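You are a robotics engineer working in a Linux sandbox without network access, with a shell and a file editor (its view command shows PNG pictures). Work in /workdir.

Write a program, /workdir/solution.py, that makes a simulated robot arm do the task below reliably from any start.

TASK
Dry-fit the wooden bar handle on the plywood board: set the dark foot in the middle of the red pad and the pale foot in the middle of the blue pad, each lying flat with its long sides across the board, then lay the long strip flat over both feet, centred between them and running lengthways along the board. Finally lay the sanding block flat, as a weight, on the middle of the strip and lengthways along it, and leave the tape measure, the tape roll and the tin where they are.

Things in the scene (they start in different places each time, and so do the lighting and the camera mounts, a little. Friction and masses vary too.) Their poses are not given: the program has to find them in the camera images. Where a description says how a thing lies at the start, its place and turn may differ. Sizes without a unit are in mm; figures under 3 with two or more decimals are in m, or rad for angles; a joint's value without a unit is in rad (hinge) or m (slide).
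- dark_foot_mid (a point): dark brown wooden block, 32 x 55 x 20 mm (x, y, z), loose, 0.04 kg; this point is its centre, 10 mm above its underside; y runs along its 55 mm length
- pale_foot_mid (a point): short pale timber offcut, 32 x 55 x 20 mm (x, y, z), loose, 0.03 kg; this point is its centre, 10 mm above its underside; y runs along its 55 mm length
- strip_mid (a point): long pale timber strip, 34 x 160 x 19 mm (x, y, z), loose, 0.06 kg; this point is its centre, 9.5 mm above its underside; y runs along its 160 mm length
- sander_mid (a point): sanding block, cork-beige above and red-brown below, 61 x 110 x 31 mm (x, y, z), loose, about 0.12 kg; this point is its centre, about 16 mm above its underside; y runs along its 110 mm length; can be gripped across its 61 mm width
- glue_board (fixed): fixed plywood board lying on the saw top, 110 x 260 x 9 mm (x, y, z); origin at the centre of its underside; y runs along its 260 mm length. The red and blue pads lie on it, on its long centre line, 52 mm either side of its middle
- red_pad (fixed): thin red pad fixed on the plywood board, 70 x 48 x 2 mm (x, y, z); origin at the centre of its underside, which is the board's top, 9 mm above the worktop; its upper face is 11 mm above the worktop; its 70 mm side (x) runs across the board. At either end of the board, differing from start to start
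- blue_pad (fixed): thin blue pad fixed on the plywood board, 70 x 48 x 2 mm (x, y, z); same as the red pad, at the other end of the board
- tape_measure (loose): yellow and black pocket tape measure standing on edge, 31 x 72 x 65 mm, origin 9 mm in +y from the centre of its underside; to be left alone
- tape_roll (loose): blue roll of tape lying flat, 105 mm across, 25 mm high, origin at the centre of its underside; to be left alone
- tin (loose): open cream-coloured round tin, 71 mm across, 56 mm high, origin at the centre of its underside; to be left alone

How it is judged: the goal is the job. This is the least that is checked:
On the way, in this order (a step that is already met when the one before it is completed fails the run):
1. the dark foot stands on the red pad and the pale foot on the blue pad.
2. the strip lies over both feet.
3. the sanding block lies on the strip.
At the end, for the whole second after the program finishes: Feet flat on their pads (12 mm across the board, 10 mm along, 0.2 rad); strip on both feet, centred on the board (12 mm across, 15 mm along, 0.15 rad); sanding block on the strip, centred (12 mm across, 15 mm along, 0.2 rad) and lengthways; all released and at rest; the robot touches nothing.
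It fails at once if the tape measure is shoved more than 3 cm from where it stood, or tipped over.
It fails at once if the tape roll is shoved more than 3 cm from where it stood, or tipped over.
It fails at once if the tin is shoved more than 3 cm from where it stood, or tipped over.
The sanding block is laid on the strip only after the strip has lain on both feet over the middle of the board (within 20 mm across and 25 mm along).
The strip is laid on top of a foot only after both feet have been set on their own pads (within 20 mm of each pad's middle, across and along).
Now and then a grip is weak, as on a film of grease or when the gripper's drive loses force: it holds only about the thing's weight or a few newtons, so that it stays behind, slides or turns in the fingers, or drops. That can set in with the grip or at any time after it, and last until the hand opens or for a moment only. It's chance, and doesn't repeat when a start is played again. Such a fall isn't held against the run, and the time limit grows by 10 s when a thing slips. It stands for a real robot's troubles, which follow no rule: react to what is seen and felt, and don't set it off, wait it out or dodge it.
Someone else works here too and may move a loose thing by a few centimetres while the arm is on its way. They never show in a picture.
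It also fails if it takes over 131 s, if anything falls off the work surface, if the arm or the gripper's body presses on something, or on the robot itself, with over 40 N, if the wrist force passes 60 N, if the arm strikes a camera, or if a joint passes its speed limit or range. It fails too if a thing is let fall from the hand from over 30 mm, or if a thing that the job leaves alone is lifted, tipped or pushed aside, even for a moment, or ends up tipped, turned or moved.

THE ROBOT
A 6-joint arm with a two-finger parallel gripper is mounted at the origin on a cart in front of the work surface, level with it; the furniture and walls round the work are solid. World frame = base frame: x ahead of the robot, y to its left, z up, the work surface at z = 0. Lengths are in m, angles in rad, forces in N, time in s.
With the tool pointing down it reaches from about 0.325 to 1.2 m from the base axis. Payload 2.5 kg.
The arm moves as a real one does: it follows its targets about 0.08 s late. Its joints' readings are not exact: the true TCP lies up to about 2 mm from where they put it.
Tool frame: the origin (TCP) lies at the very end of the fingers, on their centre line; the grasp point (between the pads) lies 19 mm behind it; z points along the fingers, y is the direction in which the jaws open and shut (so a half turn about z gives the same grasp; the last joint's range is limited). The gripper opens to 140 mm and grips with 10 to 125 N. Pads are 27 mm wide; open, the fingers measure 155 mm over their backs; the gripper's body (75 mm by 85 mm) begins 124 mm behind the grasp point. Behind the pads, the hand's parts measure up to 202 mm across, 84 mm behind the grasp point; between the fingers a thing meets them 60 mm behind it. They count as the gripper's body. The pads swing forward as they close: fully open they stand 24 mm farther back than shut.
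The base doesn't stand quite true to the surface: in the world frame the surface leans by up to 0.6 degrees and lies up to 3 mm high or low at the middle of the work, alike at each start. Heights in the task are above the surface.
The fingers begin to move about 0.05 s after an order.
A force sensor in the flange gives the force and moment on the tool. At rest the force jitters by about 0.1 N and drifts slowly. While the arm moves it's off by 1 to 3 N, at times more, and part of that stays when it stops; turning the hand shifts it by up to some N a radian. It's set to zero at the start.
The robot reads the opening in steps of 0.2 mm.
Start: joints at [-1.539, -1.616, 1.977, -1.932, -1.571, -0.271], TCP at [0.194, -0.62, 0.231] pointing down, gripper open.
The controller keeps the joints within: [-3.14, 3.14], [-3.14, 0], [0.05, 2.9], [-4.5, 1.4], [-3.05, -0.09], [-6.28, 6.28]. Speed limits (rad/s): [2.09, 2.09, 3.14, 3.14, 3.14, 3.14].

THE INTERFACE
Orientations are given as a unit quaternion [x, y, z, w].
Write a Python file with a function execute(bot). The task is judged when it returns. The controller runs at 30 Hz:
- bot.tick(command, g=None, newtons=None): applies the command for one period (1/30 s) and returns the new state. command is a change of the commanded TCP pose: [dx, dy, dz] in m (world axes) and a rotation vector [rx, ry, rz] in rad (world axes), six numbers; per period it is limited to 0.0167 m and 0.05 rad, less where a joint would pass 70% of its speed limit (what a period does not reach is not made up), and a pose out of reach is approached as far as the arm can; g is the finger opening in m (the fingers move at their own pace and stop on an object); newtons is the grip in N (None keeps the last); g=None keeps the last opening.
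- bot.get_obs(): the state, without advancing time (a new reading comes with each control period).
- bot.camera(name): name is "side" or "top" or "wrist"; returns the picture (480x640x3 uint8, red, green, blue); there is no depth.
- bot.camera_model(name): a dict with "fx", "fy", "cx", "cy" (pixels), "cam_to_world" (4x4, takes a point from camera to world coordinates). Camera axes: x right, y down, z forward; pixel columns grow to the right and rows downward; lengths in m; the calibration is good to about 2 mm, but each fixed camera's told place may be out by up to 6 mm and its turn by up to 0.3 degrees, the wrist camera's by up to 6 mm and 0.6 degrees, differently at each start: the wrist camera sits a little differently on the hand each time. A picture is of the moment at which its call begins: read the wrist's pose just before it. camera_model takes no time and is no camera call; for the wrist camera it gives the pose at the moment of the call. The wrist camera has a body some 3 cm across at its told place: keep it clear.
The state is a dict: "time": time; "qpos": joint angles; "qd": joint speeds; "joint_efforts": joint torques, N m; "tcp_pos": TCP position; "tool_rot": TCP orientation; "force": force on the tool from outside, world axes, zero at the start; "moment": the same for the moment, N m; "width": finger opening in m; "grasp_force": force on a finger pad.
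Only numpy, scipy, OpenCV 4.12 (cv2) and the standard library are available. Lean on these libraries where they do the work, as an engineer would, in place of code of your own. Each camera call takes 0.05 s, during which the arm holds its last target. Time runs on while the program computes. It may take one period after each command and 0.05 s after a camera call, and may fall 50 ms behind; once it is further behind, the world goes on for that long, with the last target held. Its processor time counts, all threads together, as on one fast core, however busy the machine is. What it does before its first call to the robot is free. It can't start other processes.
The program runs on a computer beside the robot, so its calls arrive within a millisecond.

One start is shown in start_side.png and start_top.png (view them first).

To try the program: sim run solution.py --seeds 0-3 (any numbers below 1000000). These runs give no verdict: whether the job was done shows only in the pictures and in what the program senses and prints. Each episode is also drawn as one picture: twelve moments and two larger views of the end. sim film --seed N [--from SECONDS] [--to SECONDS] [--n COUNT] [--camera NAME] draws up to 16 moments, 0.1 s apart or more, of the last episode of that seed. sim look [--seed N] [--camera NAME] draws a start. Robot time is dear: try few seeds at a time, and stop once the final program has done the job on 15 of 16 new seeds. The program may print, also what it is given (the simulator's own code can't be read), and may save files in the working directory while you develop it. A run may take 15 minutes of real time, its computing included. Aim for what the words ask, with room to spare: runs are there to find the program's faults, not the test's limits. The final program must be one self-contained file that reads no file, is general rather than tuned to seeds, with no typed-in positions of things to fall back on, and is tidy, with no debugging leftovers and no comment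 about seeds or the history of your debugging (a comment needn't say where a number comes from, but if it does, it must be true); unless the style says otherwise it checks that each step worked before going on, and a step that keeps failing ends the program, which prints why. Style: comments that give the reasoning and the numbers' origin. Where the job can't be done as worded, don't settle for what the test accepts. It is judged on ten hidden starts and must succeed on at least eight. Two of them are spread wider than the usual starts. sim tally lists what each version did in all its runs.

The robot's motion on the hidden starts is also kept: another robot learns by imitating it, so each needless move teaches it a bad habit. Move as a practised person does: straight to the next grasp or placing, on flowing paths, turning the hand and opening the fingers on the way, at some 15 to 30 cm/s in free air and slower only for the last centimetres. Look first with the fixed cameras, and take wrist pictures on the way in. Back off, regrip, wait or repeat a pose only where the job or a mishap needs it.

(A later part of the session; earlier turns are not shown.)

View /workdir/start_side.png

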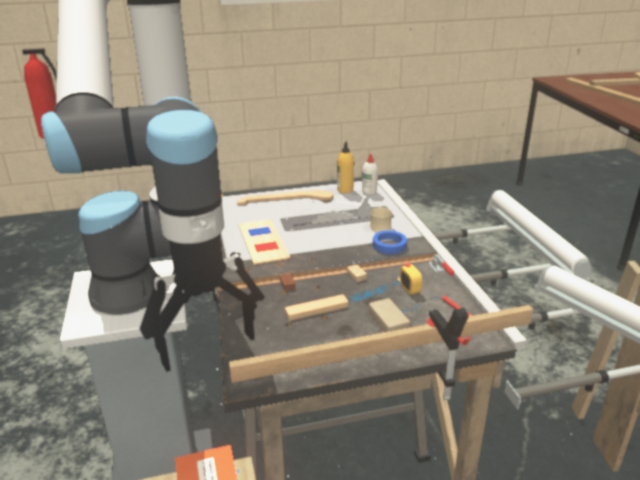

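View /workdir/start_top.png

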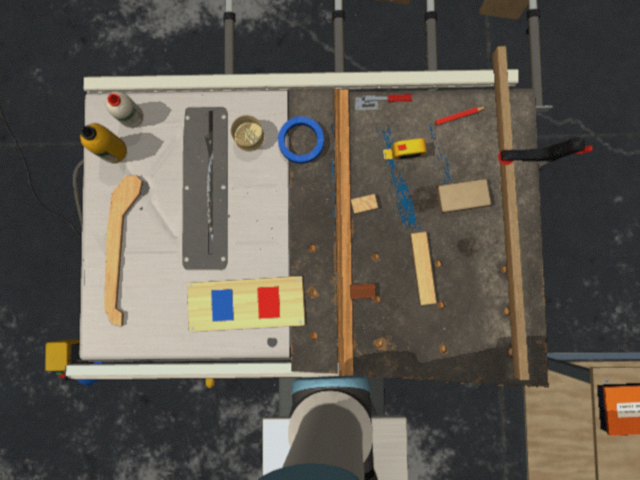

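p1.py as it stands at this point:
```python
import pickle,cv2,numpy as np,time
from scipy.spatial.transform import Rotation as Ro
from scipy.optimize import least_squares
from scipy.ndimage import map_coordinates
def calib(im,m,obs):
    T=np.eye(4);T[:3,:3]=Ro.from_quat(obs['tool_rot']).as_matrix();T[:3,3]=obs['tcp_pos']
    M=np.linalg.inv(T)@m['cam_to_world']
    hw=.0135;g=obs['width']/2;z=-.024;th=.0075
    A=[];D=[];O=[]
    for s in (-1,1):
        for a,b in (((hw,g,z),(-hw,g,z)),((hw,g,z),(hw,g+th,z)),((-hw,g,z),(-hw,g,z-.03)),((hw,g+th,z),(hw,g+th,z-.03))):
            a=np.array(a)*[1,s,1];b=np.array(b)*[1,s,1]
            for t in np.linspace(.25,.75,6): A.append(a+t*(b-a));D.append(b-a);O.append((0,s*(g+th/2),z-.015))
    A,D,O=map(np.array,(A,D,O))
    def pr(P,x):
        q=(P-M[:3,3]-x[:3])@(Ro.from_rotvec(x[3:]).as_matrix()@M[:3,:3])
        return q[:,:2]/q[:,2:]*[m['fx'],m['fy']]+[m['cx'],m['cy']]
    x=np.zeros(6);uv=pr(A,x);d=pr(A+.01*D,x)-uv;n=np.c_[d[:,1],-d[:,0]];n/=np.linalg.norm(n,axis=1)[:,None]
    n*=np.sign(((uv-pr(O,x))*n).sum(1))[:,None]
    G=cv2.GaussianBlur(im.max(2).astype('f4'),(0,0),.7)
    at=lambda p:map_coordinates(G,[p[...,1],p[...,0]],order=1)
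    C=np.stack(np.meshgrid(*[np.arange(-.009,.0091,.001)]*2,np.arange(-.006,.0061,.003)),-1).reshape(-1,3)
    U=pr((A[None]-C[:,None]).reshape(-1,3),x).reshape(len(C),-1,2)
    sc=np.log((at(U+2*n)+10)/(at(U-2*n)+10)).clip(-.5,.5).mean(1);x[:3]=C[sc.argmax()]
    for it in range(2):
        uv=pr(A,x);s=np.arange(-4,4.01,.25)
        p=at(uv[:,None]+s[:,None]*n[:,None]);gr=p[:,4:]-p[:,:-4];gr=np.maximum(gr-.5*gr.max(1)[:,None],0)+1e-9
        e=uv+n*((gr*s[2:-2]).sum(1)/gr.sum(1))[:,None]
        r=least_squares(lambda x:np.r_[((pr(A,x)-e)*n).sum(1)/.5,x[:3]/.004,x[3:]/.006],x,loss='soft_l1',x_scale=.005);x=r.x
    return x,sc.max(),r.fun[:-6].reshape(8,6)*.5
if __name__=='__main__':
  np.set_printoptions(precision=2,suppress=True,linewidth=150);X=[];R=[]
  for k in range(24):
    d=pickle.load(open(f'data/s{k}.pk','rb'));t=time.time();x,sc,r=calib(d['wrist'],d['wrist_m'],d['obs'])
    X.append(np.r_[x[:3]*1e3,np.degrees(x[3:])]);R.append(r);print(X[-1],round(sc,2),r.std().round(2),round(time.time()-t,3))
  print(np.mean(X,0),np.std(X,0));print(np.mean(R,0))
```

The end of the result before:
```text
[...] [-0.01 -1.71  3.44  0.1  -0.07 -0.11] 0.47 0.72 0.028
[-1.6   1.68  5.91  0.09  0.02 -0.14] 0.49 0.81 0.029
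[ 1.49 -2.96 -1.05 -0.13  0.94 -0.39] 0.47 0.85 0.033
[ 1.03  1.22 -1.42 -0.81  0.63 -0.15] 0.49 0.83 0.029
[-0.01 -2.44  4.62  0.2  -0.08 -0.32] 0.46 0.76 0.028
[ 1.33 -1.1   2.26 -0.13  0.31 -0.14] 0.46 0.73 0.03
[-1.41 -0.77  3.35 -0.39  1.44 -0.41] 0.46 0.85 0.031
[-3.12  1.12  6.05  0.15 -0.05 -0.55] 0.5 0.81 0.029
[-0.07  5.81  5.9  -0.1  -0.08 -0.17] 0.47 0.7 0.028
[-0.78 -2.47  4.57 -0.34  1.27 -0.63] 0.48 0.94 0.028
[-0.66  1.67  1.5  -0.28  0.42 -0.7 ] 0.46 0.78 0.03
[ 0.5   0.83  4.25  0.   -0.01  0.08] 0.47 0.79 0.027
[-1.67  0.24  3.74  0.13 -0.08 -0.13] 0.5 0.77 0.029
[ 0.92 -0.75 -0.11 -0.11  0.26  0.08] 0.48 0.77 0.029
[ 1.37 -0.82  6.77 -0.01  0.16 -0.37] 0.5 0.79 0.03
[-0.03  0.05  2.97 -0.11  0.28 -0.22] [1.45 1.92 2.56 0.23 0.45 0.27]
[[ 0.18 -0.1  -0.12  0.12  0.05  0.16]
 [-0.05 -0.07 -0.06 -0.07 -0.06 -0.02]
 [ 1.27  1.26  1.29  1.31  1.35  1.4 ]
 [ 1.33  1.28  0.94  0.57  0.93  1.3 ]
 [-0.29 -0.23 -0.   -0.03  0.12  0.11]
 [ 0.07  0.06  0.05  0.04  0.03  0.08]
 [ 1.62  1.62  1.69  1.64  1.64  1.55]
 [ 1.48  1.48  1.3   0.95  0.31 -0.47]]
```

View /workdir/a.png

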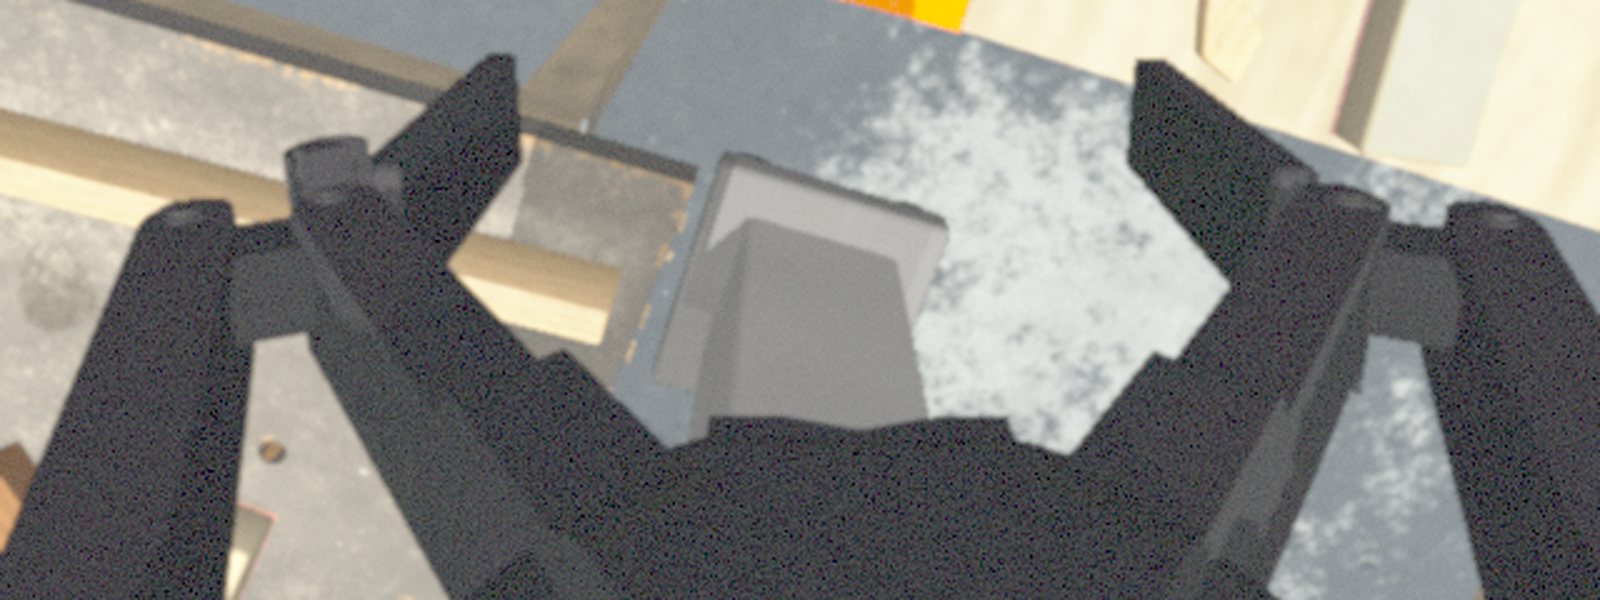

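```bash
cd /workdir; cat > probe.py <<'E'
import numpy as np
def execute(bot):
    np.set_printoptions(precision=4,suppress=True,linewidth=160)
    o=bot.get_obs();c=np.array(o['tcp_pos']);W=[]
    def go(p,v=.3,g=None):
        nonlocal c,o
        d=np.array(p)-c;n=int(max(8,np.linalg.norm(d)/v*30*1.57));s=(1-np.cos(np.linspace(0,np.pi,n+1)))/2
        for k in np.diff(s): o=bot.tick([*(d*k),0,0,0],g,20);W.append((o['width'],o['grasp_force']))
        c=np.array(p,float)
    go((.36,-.3,.12),g=0);print(np.array(W)[:50:2].T)
    for i,(x,y) in enumerate([(.36,-.3),(.68,-.3),(.57,.03),(.62,.19),(.6,.39),(.35,.44),(.36,.02)]):
        go((x,y,.08));go((x,y,.009),.15)
        for _ in range(6):o=bot.tick([0]*6)
        f0=o['force'][2];L=[];e=o['tcp_pos']-c
        while c[2]>-.01 and o['force'][2]-f0<4:
            o=bot.tick([0,0,-.0003,0,0,0]);c[2]-=.0003;L.append((c[2]*1e3,o['tcp_pos'][2]*1e3,o['force'][2]-f0))
        for _ in range(5):o=bot.tick([0]*6);L.append((c[2]*1e3,o['tcp_pos'][2]*1e3,o['force'][2]-f0))
        print(x,y,'err',e,'f0',round(f0,2),np.round(L[-7],2),np.round(L[-6],2),np.round(L[-1],2))
        if i==0:print(np.round(L[-14:],2).T)
        go((x,y,.08))
E
sim run probe.py --seeds 0-1
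```

```text
seed 0: ran (31.43 s)
  peaks (forces smoothed over 0.04 s; joint_speed as a share of its limit): {'wrist_N': 52.88, 'joint_speed': 0.39}
  printed:
    [[0.14   0.1301 0.1135 0.0968 0.0802 0.0634 0.0469 0.0301 0.0135 0.0004 0.     0.     0.     0.     0.     0.     0.     0.     0.     0.     0.     0.
      0.     0.     0.    ]
     [0.     0.     0.     0.     0.     0.     0.     0.     0.     0.     0.     0.     0.     0.     0.     0.     0.     0.     0.     0.     0.     0.
      0.     0.     0.    ]]
    0.36 -0.3 err [-0.      0.0001 -0.0001] f0 -0.29 [-1.2  -0.56  0.53] [-1.5  -0.87 18.97] [-1.5  -0.93 41.55]
    [[ 0.9   0.6   0.3   0.   -0.3  -0.6  -0.9  -1.2  -1.5  -1.5  -1.5  -1.5  -1.5  -1.5 ]
     [ 1.53  1.22  0.93  0.65  0.33  0.04 -0.27 -0.56 -0.87 -0.93 -0.95 -0.95 -0.94 -0.93]
     [ 0.92  0.49  0.63  0.5   0.68  0.52  0.53  0.53 18.97 40.99 45.45 44.19 42.24 41.55]]
    0.68 -0.3 err [-0.     -0.     -0.0001] f0 0.17 [-0.3   0.32  0.13] [-0.6   0.07 11.7 ] [-0.6   0.03 17.68]
    0.57 0.03 err [-0.     -0.     -0.0001] f0 0.24 [-1.8  -1.17  0.8 ] [-2.1  -1.33 25.93] [-2.1  -1.34 36.07]
    0.62 0.19 err [-0.0001 -0.     -0.0001] f0 0.05 [-1.5  -0.87  0.16] [-1.8  -1.01 21.54] [-1.8  -1.04 27.11]
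    0.6 0.39 err [-0.0001 -0.     -0.0001] f0 0.33 [-1.8  -1.17  0.07] [-2.1  -1.43 10.61] [-2.1  -1.46 18.48]
    0.35 0.44 err [-0.0001 -0.0001 -0.0001] f0 0.09 [-2.7  -2.07  0.43] [-3.   -2.26 21.7 ] [-3.   -2.29 34.44]
    0.36 0.02 err [-0.0001 -0.     -0.0001] f0 0.22 [-2.1  -1.46 -0.41] [-2.4  -1.74 17.37] [-2.4  -1.81 46.76]
seed 1: ran (31.43 s)
  peaks (forces smoothed over 0.04 s; joint_speed as a share of its limit): {'wrist_N': 53.81, 'joint_speed': 0.39}
  printed:
    [[0.14   0.1301 0.1135 0.0968 0.0802 0.0634 0.0469 0.0301 0.0135 0.0004 0.     0.     0.     0.     0.     0.     0.     0.     0.     0.     0.     0.
      0.     0.     0.    ]
     [0.     0.     0.     0.     0.     0.     0.     0.     0.     0.     0.     0.     0.     0.     0.     0.     0.     0.     0.     0.     0.     0.
      0.     0.     0.    ]]
    0.36 -0.3 err [-0.      0.     -0.0001] f0 0.51 [-1.2  -0.58 -0.29] [-1.5  -0.86 18.77] [-1.5  -0.94 41.72]
    [[ 0.9   0.6   0.3   0.   -0.3  -0.6  -0.9  -1.2  -1.5  -1.5  -1.5  -1.5  -1.5  -1.5 ]
     [ 1.54  1.2   0.93  0.62  0.35  0.03 -0.27 -0.58 -0.86 -0.96 -0.98 -0.95 -0.96 -0.94]
     [-0.22 -0.69 -0.5  -0.43 -0.33 -0.41 -0.3  -0.29 18.77 41.77 45.36 44.2  42.32 41.72]]
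    0.68 -0.3 err [-0.0001  0.     -0.0001] f0 0.69 [-0.3   0.3  -0.18] [-0.6   0.05  9.96] [-0.6   0.05 17.47]
    0.57 0.03 err [-0.0001  0.     -0.0001] f0 0.09 [-1.8  -1.17  2.56] [-2.1  -1.32 26.37] [-2.1  -1.35 36.73]
    0.62 0.19 err [-0.     -0.     -0.0001] f0 0.26 [-1.5  -0.88  0.31] [-1.8  -1.01 22.05] [-1.8  -1.04 27.55]
    0.6 0.39 err [-0.0001 -0.     -0.0001] f0 0.31 [-1.8  -1.17 -0.33] [-2.1  -1.44  9.5 ] [-2.1  -1.45 18.57]
    0.35 0.44 err [-0.0001 -0.     -0.0001] f0 0.43 [-2.7  -2.09 -0.18] [-3.   -2.22 22.5 ] [-3.   -2.31 34.53]
    0.36 0.02 err [-0.0001  0.     -0.0001] f0 0.15 [-2.1  -1.47  0.27] [-2.4  -1.75 17.93] [-2.4  -1.81 47.88]
seed 0 drawn, picture: /workdir/pics/film_26_0.png
seed 1 drawn, picture: /workdir/pics/film_26_1.png
2 run
```

```bash
cd /workdir; python3 -c "
import numpy as np
P=np.array([[.36,-.3,-.63],[.68,-.3,.2],[.57,.03,-1.15],[.62,.19,-.85],[.6,.39,-1.3],[.35,.44,-2.1],[.36,.02,-1.5]])
A=np.c_[np.ones(7),P[:,:2]];c=np.linalg.lstsq(A,P[:,2])[0];print(c,A@c-P[:,2])"
cat > v0.py <<'E'
exec(open('/workdir/p0.py').read().split("if __name__")[0]);exec(open('/workdir/p1.py').read().split("if __name__")[0])
import os
def wrap(a): return (a+np.pi/2)%np.pi-np.pi/2
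def execute(bot):
    o=bot.get_obs();LOG=[];TR=[]
    m=bot.camera_model('top');top=bot.camera('top');wm=bot.camera_model('wrist');x,_,_=calib(bot.camera('wrist'),wm,o);x[2]-=.003;x[3:5]=0
    print(x)
    p=Plan(top,m,(.27,-.38),(.85,.48),.02,.002);F=cv2.blur(p.f,(7,7))-np.median(p.f.reshape(-1,3),0);taken=np.zeros(F.shape[:2],'u1');Q={}
    def refine(p,size,q,st):
        for k in range(3):
            P=q+np.stack(np.meshgrid(*[np.arange(-3,4)]*3),-1).reshape(-1,3)*[st,st,st*12];sc,_=p.score(size,P,10);q=P[sc.argmax()];st/=3
        return q,sc.max()
    for name in ('red','blue','strip','sander','pale','dark'):
        mk={'red':F[...,1]>.6,'blue':F[...,2]<-.35,'dark':(F[...,1]>.15)&(F[...,0]<.1)}.get(name,(F[...,2]>.08)&(F[...,0]>0))&(taken==0)
        if name not in('red','blue'): mk[235:]=0
        iy,ix=np.nonzero(mk[::2,::2]);xy=p.lo+np.c_[ix,iy]*.004;best=(0,)
        for a in np.arange(0,np.pi,np.pi/36):
            P=np.c_[xy,np.full(len(xy),a)];sc,_=p.score(SIZE[name],P);i=sc.argmax()
            if sc[i]>best[0]:best=(sc[i],P[i])
        q=refine(p,SIZE[name],best[1],.0015)[0];w,l,h=SIZE[name];Q[name]=q
        cv2.fillPoly(taken,[np.int32(cv2.boxPoints((tuple((q[:2]-p.lo)/p.res),(l/p.res,w/p.res),np.degrees(q[2]))))],1)
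    R=Ro.from_quat(o['tool_rot']).as_matrix();c=np.r_[o['tcp_pos'],np.arctan2(R[1,0],R[0,0])]
    def tick(d,g=None):
        nonlocal o,c
        o=bot.tick([*d[:3],0,0,d[3]],g,15);c=c+d;TR.append([o['time'],*c,*o['tcp_pos'],*o['force'],o['width'],o['grasp_force']])
    def look(tag):
        ob=bot.get_obs();m=dict(bot.camera_model('wrist'));im=bot.camera('wrist')
        T=np.eye(4);T[:3,:3]=Ro.from_quat(ob['tool_rot']).as_matrix();T[:3,3]=ob['tcp_pos'];M=np.linalg.inv(T)@m['cam_to_world']
        M[:3,3]+=x[:3];M[:3,:3]=Ro.from_rotvec(x[3:]).as_matrix()@M[:3,:3];m['cam_to_world']=T@M
        LOG.append((tag,im,m,ob));return im,m
    def go(q,z,v=.25,g=None,tag=None):
        d=np.array([q[0],q[1],z,c[3]+wrap(q[2]-c[3])])-c;n=int(max(10,np.linalg.norm(d[:3])/v*47,abs(d[3])*47))
        for i,k in enumerate(np.diff((1-np.cos(np.linspace(0,np.pi,n+1)))/2)):
            tick(d*k,g)
            if tag and i==int(n*.75):look(tag+' moving')
        if tag:
            for _ in range(3):tick(np.zeros(4))
            return look(tag)
    def fit(v,name,q,z,r=.05):
        h=SIZE[name][1]/2+r+.02;p=Plan(*v,q[:2]-h,q[:2]+h,z,.0015)
        P=q+np.stack(np.meshgrid(*[np.arange(-r,r+.001,.004)]*2,np.arange(-.4,.41,.08)),-1).reshape(-1,3)
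        n,s=refine(p,SIZE[name],P[p.score(SIZE[name],P)[0].argmax()],.001);print(name,np.round((n-q)*1e3,1),round(s,2));return n
    for name,base in (('dark',.011),('pale',.011),('strip',.031),('sander',.05)):
        q=Q[name];w,l,h=SIZE[name]
        q=fit(go(q,.11,g=w+.026,tag=name+' hover'),name,q,h)
        q=fit(go(q,.05,tag=name+' gate'),name,q,h)
        go(q,.004,.1)
        for _ in range(9):tick(np.zeros(4),0.)
        print('grip',o['width'],o['grasp_force']);look(name+' grip')
        go(q,.09,tag=name+' lifted')
        def tgt():
            d=Q['red']-Q['blue'];a=np.arctan2(d[1],d[0])
            return np.r_[Q[{'dark':'red','pale':'blue'}[name]][:2],a+np.pi/2] if name in('dark','pale') else np.r_[(Q['red']+Q['blue'])[:2]/2,a]
        v=go(tgt(),.1,tag=name+' over')
        if name=='dark':
            for k in('red','blue'):Q[k]=fit(v,k,Q[k],.01,.012)
        go(tgt(),.004+base+.02,tag=name+' low');go(tgt(),.004+base+.003,.1)
        f0=o['force'][2]
        for i in range(14):
            tick(np.array([0,0,-.0004,0]))
            if o['force'][2]-f0>3:break
        print('touch',i,c[2]-base-.004,o['force'][2]-f0)
        for _ in range(6):tick(np.zeros(4),w+.024)
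        go(tgt(),base+h+.03,tag=name+' placed');go(tgt(),.11)
    pickle.dump((LOG,np.array(TR),Q),open('/workdir/data/v0_%d.pk'%int(Q['red'][0]*1e4),'wb'))
E
sim run v0.py --seeds 2-5; ls data
```

```text
[-2.32909412  2.78006354 -1.84631082] [-0.144378   -0.08475767  0.35015277 -0.10625378 -0.08111722 -0.06844864
  0.13480254]
seed 2: ran (43.59 s, 0.12 s of it while the program computed)
  peaks (forces smoothed over 0.04 s; joint_speed as a share of its limit): {'wrist_N': 24.65, 'joint_speed': 0.3}; upsets: ['dark_foot was moved 19 mm at 2.6 s']
  printed:
    [ 0.00152915 -0.00190111 -0.00253249  0.          0.         -0.00708135]
    dark [13.6 -7.1 38.7] 1.31
    dark [  0.   -0.3 -10.7] 1.35
    grip 0.031174999999999998 14.966554194688797
    red [-1.6 -0.8 50.7] 0.79
    blue [-2.8 -0.7 17.3] 1.41
    touch 13 -0.0026000000000000103 24.696423375048777
    pale [-4.3 -4.7  6.7] 1.29
    pale [-0.2 -0.1 -1.3] 1.27
    grip 0.031174999999999998 14.963164776563644
    touch 11 -0.0018000000000000013 19.032810006857222
    strip [-4.6  0.4 -1.3] 1.17
    strip [ 0.3 -0.1  4. ] 1.16
    grip 0.03311 14.995094686746597
    touch 13 -0.002599999999999967 4.886589228283306
    sander [-5.6  0.8 -9.3] 1.15
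    sander [ 0.2 -0.7  0. ] 1.1
    grip 0.05934 15.915298461914062
    touch 12 -0.0021999999999999485 18.463340090004042
seed 3: ran (41.27 s, 0.47 s of it while the program computed)
  peaks (forces smoothed over 0.04 s; joint_speed as a share of its limit): {'wrist_N': 17.06, 'joint_speed': 0.39}; upsets: ['dark_foot was moved 25 mm at 2.6 s']
  printed:
    [ 0.00011762  0.00055644  0.00138938  0.          0.         -0.00292376]
    dark [-14.   27.3  -1.3] 1.28
    dark [  0.1  -0.3 -21.3] 1.31
    grip 0.031174999999999998 15.045302510261536
    red [1.  4.1 8. ] 0.87
    blue [ 0.4  5.2 12. ] 1.23
    touch 1 0.0021999999999999936 5.618023214016706
    pale [-2.9  5.3 10.7] 1.39
    pale [ 0.3  0.2 -6.7] 1.42
    grip 0.031174999999999998 15.271739959716797
    touch 12 -0.0022000000000000006 19.16873717520916
    strip [ -2.   4. -16.] 1.22
    strip [-10.7   2.9   9.3] 0.81
    grip 0.03311 15.25431901216507
    touch 11 -0.0017999999999999718 15.372260108649446
    sander [ -2.1   9.4 -18.7] 1.25
    sander [0.6 0.3 5.3] 1.21
    grip 0.05934 15.973936021327972
    touch 10 -0.0013999999999999603 18.011080206030083
seed 4: ran (46.93 s, 0.2 s of it while the program computed)
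  peaks (forces smoothed over 0.04 s; joint_speed as a share of its limit): {'wrist_N': 20.86, 'joint_speed': 0.42}
  printed:
    [-0.00074032  0.00089317 -0.00531628  0.          0.          0.00531349]
    dark [ 5.  -3.  21.3] 1.29
    dark [ 0.1 -0.6 -2.7] 1.33
    grip 0.031174999999999998 14.880601912736893
    red [ 4.  -1.  50.7] 0.85
    blue [3.7 0.3 6.7] 1.35
    touch 11 -0.0018000000000000047 21.325325835160186
    pale [  5.4  -3.  -16. ] 1.31
    pale [0.3 0.6 1.3] 1.27
    grip 0.031174999999999998 14.79556918144226
    touch 12 -0.0022000000000000006 15.28564899885958
    strip [ 5.8 -2.7 -5.3] 1.3
    strip [ 0.2 -0.1  1.3] 1.31
    grip 0.03311 15.123732089996338
    touch 13 -0.002599999999999967 1.7663722348027007
    sander [  4.4  -1.4 -18.7] 1.11
    sander [ 0.6  0.  28. ] 1.08
    grip 0.05934 15.69691389799118
    touch 12 -0.0021999999999999485 15.598934344117687
seed 5: ran (41.33 s, 0.16 s of it while the program computed)
  peaks (forces smoothed over 0.04 s; joint_speed as a share of its limit): {'wrist_N': 21.07, 'joint_speed': 0.42}
  printed:
    [-0.0036507  -0.00135008 -0.0032122   0.          0.         -0.00990379]
    dark [ 0.2 -1.6  5.3] 1.33
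    dark [-0.1 -0.3 -5.3] 1.35
    grip 0.031174999999999998 15.212655365467072
    red [-0.3 -0.9 68. ] 0.79
    blue [ 1.3 -0.3  0. ] 1.31
    touch 12 -0.002200000000000011 18.2910019584016
    pale [-0.7 -0.3 24. ] 1.27
    pale [ 0.1  0.1 -1.3] 1.32
    grip 0.031174999999999998 15.003482401371002
    touch 12 -0.002199999999999997 21.081716022278293
    strip [ 0.6 -1.   9.3] 1.38
    strip [ 0.1 -0.1 -6.7] 1.42
    grip 0.03311 15.177436172962189
    touch 10 -0.0013999999999999742 16.86423934552062
    sander [0.3 1.7 6.7] 1.15
    sander [  0.1   0.  -28. ] 1.07
    grip 0.059555 15.274146795272827
    touch 11 -0.001799999999999951 16.864297362588573
seed 2 drawn, picture: /workdir/pics/film_30_2.png
seed 3 drawn, picture: /workdir/pics/film_30_3.png
seed 4 drawn, picture: /workdir/pics/film_30_4.png
seed 5 drawn, picture: /workdir/pics/film_30_5.png
4 run
s0.pk
s1.pk
s10.pk
s11.pk
s12.pk
s13.pk
s14.pk
s15.pk
s16.pk
s17.pk
s18.pk
s19.pk
s2.pk
s20.pk
s21.pk
s22.pk
s23.pk
s3.pk
s4.pk
s5.pk
s6.pk
s7.pk
s8.pk
s9.pk
v0_3914.pk
v0_4540.pk
v0_4770.pk
v0_5409.pk
```

```bash
cd /workdir; python3 -c "
import pickle,cv2,numpy as np
L,T,Q=pickle.load(open('data/v0_4770.pk','rb'))
S=[l for l in L if 'moving' not in l[0] or 'hover' in l[0] or 'over' in l[0]]
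ims=[]
for t,im,m,o in S:
    im=cv2.resize(im[:,:,::-1],(400,300),interpolation=cv2.INTER_AREA);cv2.putText(im,t,(5,20),0,.6,(0,255,0),2);ims.append(im)
print(len(ims))
ims=[i for k,i in enumerate(ims) if k%9 not in (3,)]
cv2.imwrite('a.png',np.vstack([np.hstack(ims[i:i+4]) for i in range(0,16,4)]))
cv2.imwrite('b.png',np.vstack([np.hstack(ims[i:i+4]) for i in range(16,32,4)]))
"
```

View /workdir/a.png

View /workdir/b.png

View /workdir/pics/film_30_3.png

```text
36
```

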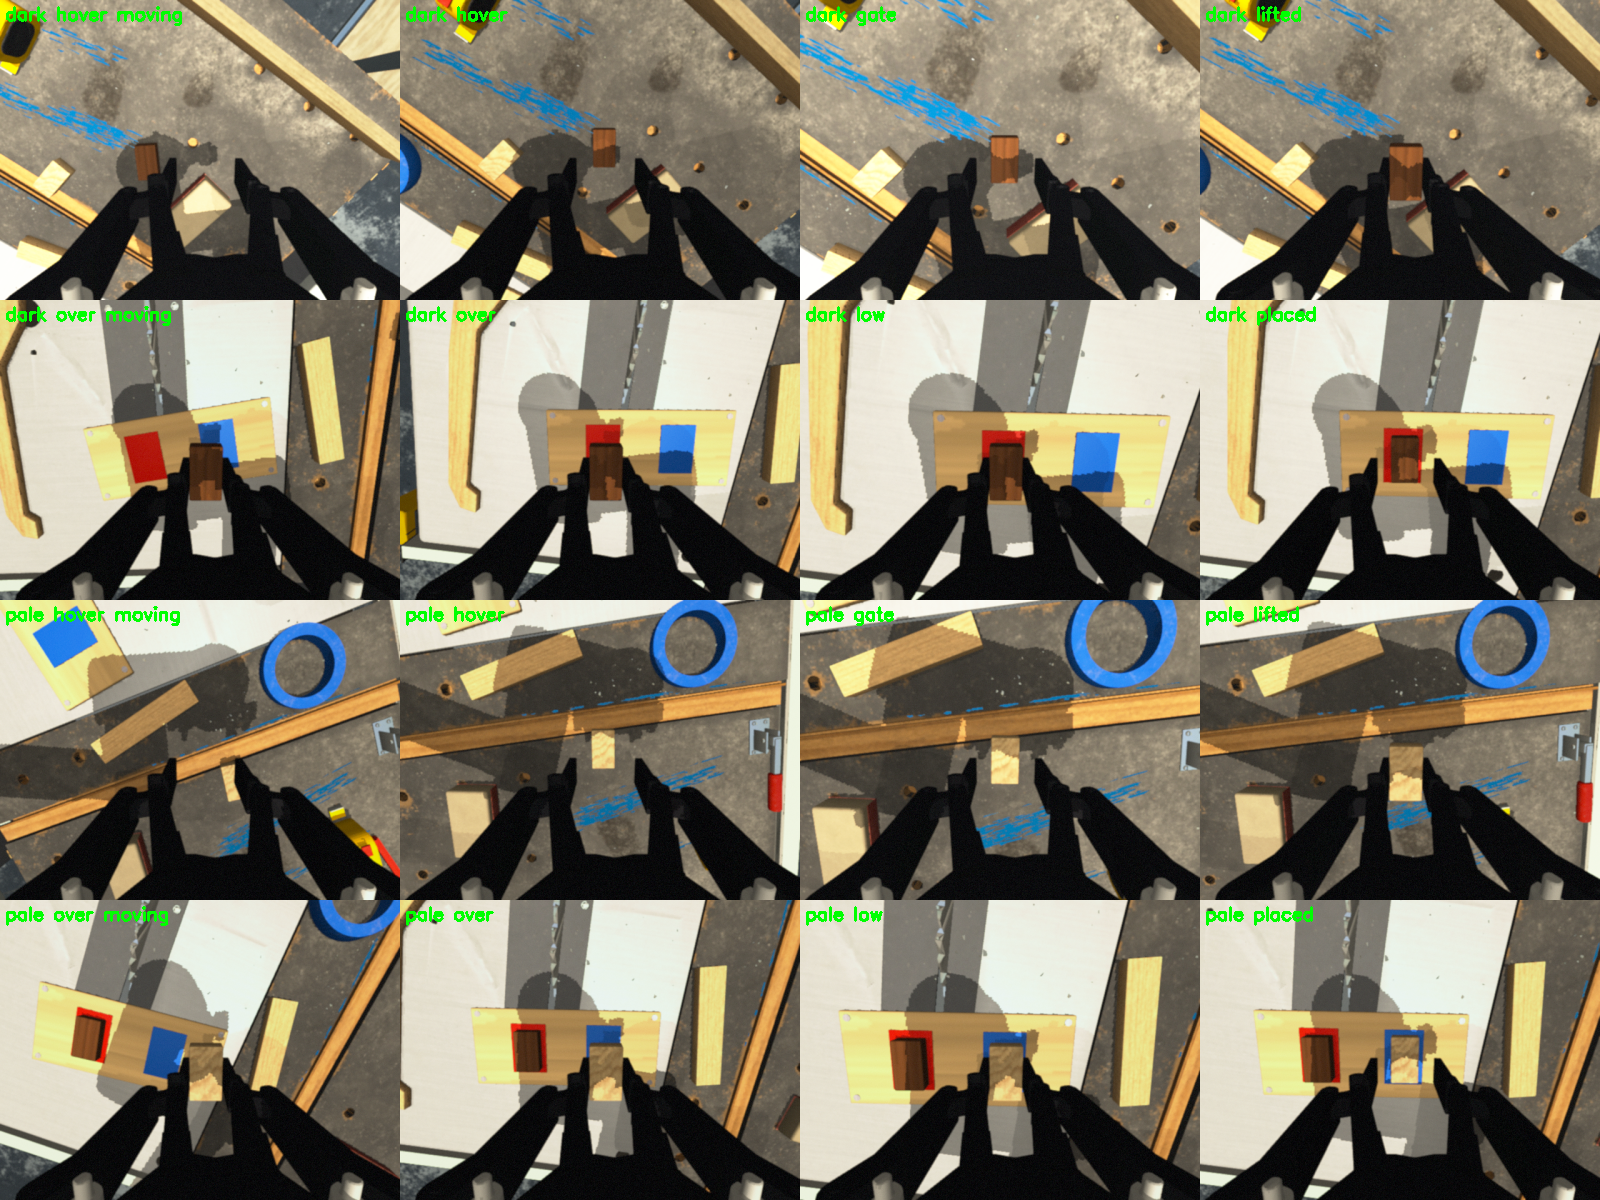

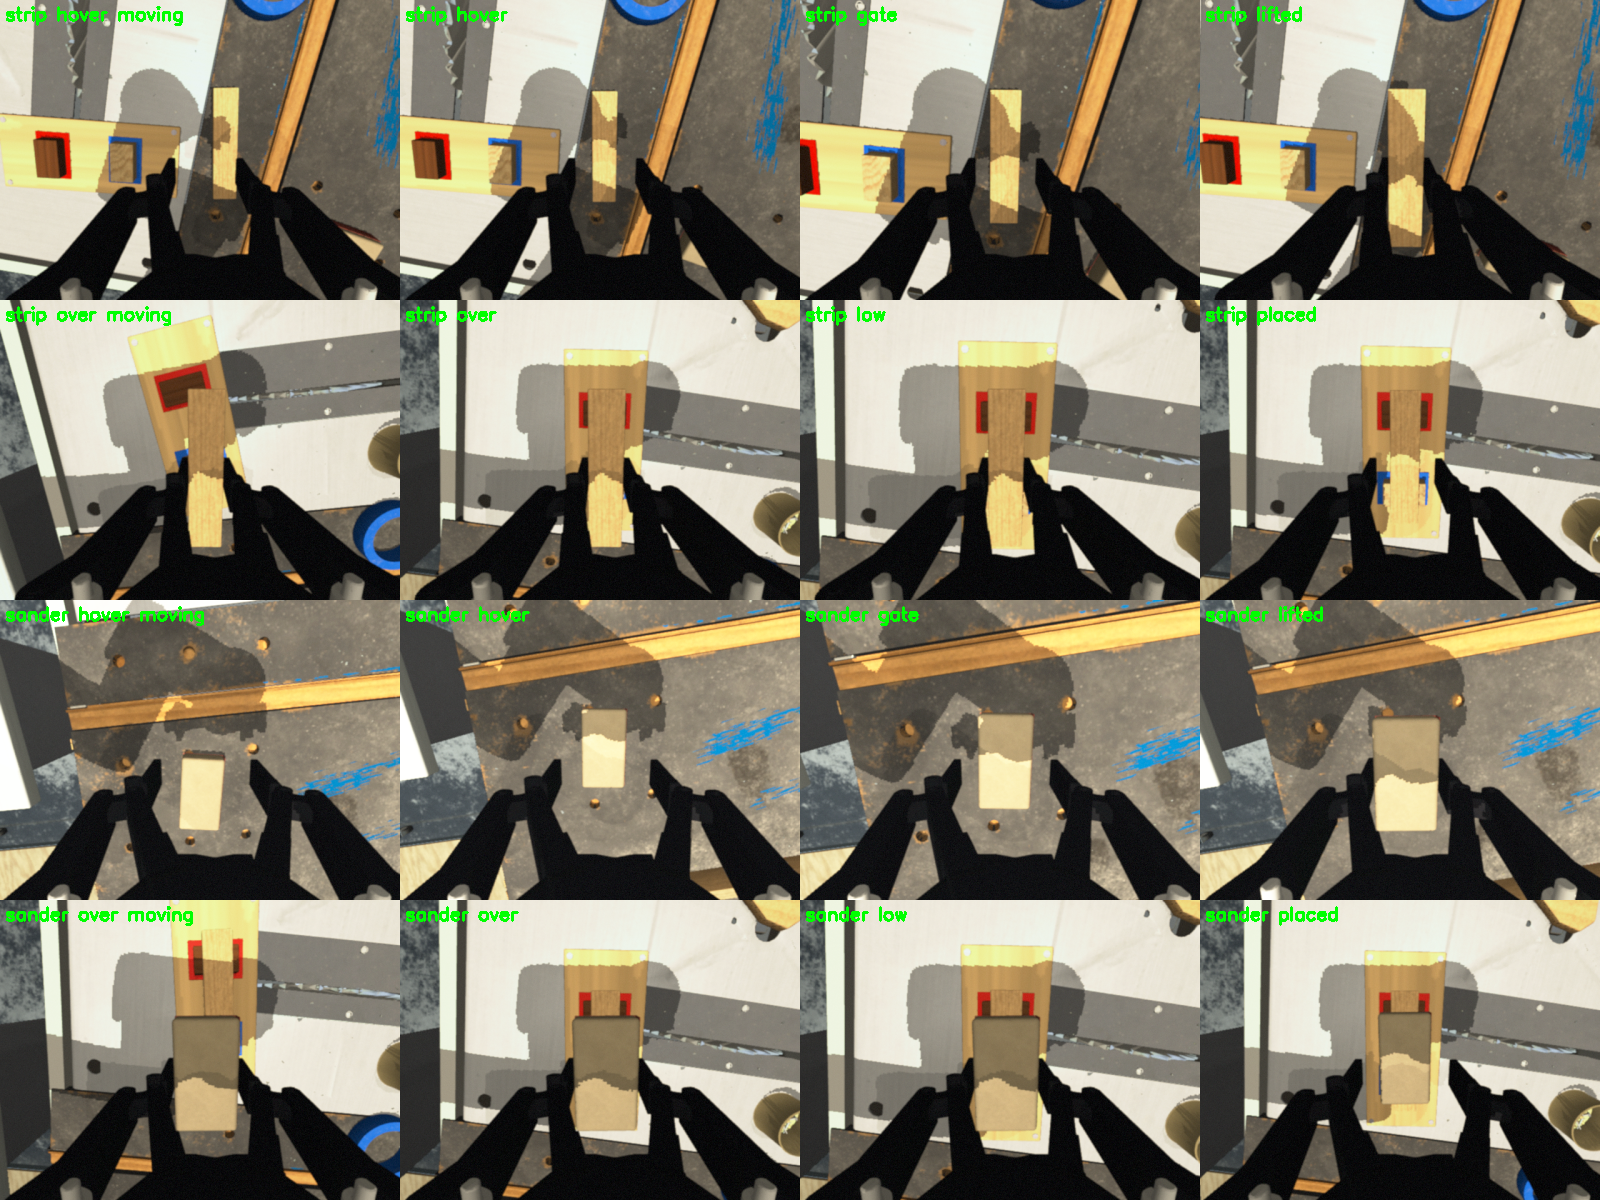

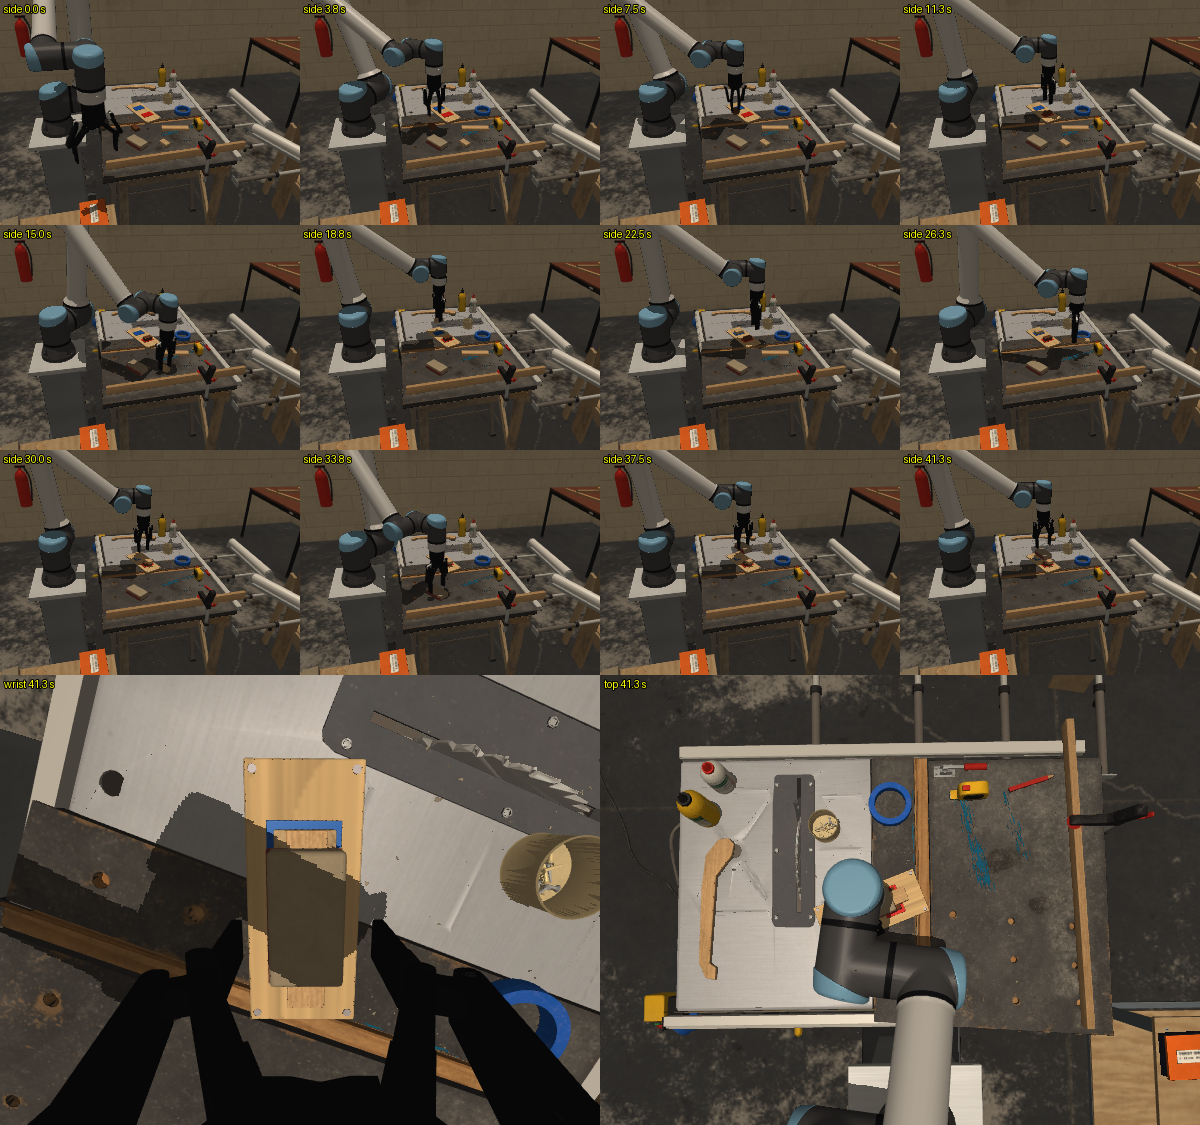

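```bash
cd /workdir; python3 -c "
import pickle,cv2,numpy as np,glob
ims=[]
for f in sorted(glob.glob('data/v0_*')):
  L,T,Q=pickle.load(open(f,'rb'))
  for t,im,m,o in L:
    if t in('strip gate','strip lifted','strip low','strip placed','sander placed'): ims.append(im[90:480,180:500,::-1])
cv2.imwrite('a.png',np.vstack([np.hstack(ims[i:i+5]) for i in range(0,20,5)]))
np.set_printoptions(precision=3,suppress=True,linewidth=200)
print(T[::6,[0,3,8,9,10,11,12]][20:70])
"
```

View /workdir/a.png

```text
[[ 4.642  0.072 -0.538  0.086  0.88   0.058  0.   ]
 [ 4.892  0.05  -0.144  0.801 -1.206  0.058  0.   ]
 [ 5.142  0.046 -0.013 -0.285  0.552  0.058  0.   ]
 [ 5.342  0.029 -0.21  -0.216  0.232  0.058  0.   ]
 [ 5.542  0.01   0.499 -0.172 -1.196  0.058  0.   ]
 [ 5.742  0.004  0.137  0.053 -0.319  0.058  0.   ]
 [ 5.942  0.004  0.447 -0.201  0.622  0.031 15.084]
 [ 6.192  0.017  0.207 -0.383 -2.807  0.031 14.961]
 [ 6.392  0.063  0.001  0.401 -1.832  0.031 14.966]
 [ 6.642  0.09  -0.253  0.589 -0.213  0.031 14.967]
 [ 6.892  0.09  -0.229 -0.442 -1.27   0.031 14.967]
 [ 7.092  0.09   0.177 -0.742 -0.698  0.031 14.971]
 [ 7.292  0.091 -0.84  -1.105 -1.153  0.031 14.973]
 [ 7.492  0.092  0.334 -1.098 -0.577  0.031 14.976]
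 [ 7.692  0.093 -0.45  -1.47  -1.237  0.031 14.978]
 [ 7.892  0.095 -0.354 -1.827  0.345  0.031 14.979]
 [ 8.092  0.096  0.444 -1.274 -0.501  0.031 14.98 ]
 [ 8.292  0.097 -0.296 -1.375  0.032  0.031 14.98 ]
 [ 8.492  0.098  0.295 -2.244 -1.08   0.031 14.98 ]
 [ 8.742  0.099 -0.226 -1.572 -1.038  0.031 14.98 ]
 [ 8.942  0.1    0.555 -2.174 -0.913  0.031 14.98 ]
 [ 9.142  0.1    0.026 -2.396 -0.796  0.031 14.98 ]
 [ 9.392  0.09  -0.685 -2.804  1.685  0.031 14.981]
 [ 9.592  0.045 -0.333 -2.464 -0.329  0.032  3.505]
 [ 9.842  0.035 -0.006 -2.106 -1.022  0.031 22.415]
 [10.092  0.024  0.249 -1.848 -0.252  0.031 22.416]
 [10.292  0.017  0.448 -1.795  4.339  0.031 22.978]
 [10.492  0.017 -0.534 -2.157 -0.151  0.056  0.   ]
 [10.692  0.046 -0.163 -2.158 -1.808  0.056  0.   ]
 [10.942  0.061  0.122 -2.141  0.343  0.056  0.   ]
 [11.192  0.086  0.034 -1.221 -3.094  0.056  0.   ]
 [11.392  0.11   0.034 -2.293  1.981  0.056  0.   ]
 [11.592  0.11  -0.237 -1.301 -0.62   0.058  0.   ]
 [11.792  0.11  -0.821 -1.232 -0.754  0.058  0.   ]
 [11.992  0.11   0.068 -0.853 -1.201  0.058  0.   ]
 [12.192  0.11  -0.707 -2.478  0.115  0.058  0.   ]
 [12.392  0.11  -0.618 -0.961 -0.053  0.058  0.   ]
 [12.592  0.11  -1.332 -1.86  -1.232  0.058  0.   ]
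 [12.792  0.11  -0.894 -2.319 -0.01   0.058  0.   ]
 [12.992  0.11  -1.175 -2.006 -0.066  0.058  0.   ]
 [13.242  0.11  -2.451 -1.772 -0.694  0.058  0.   ]
 [13.442  0.11  -1.642 -2.409 -0.492  0.058  0.   ]
 [13.642  0.11  -1.265 -2.538 -0.257  0.058  0.   ]
 [13.892  0.105 -2.242 -2.364  1.405  0.058  0.   ]
 [14.092  0.06  -2.942 -2.432 -0.464  0.058  0.   ]
 [14.342  0.05  -1.664 -2.239 -0.91   0.058  0.   ]
 [14.592  0.041 -2.091 -2.508  0.68   0.058  0.   ]
 [14.792  0.022 -1.888 -2.599 -0.102  0.058  0.   ]
 [14.992  0.006 -1.931 -2.497 -0.909  0.058  0.   ]
 [15.192  0.004 -1.42  -2.461 -0.209  0.048  0.   ]]
```

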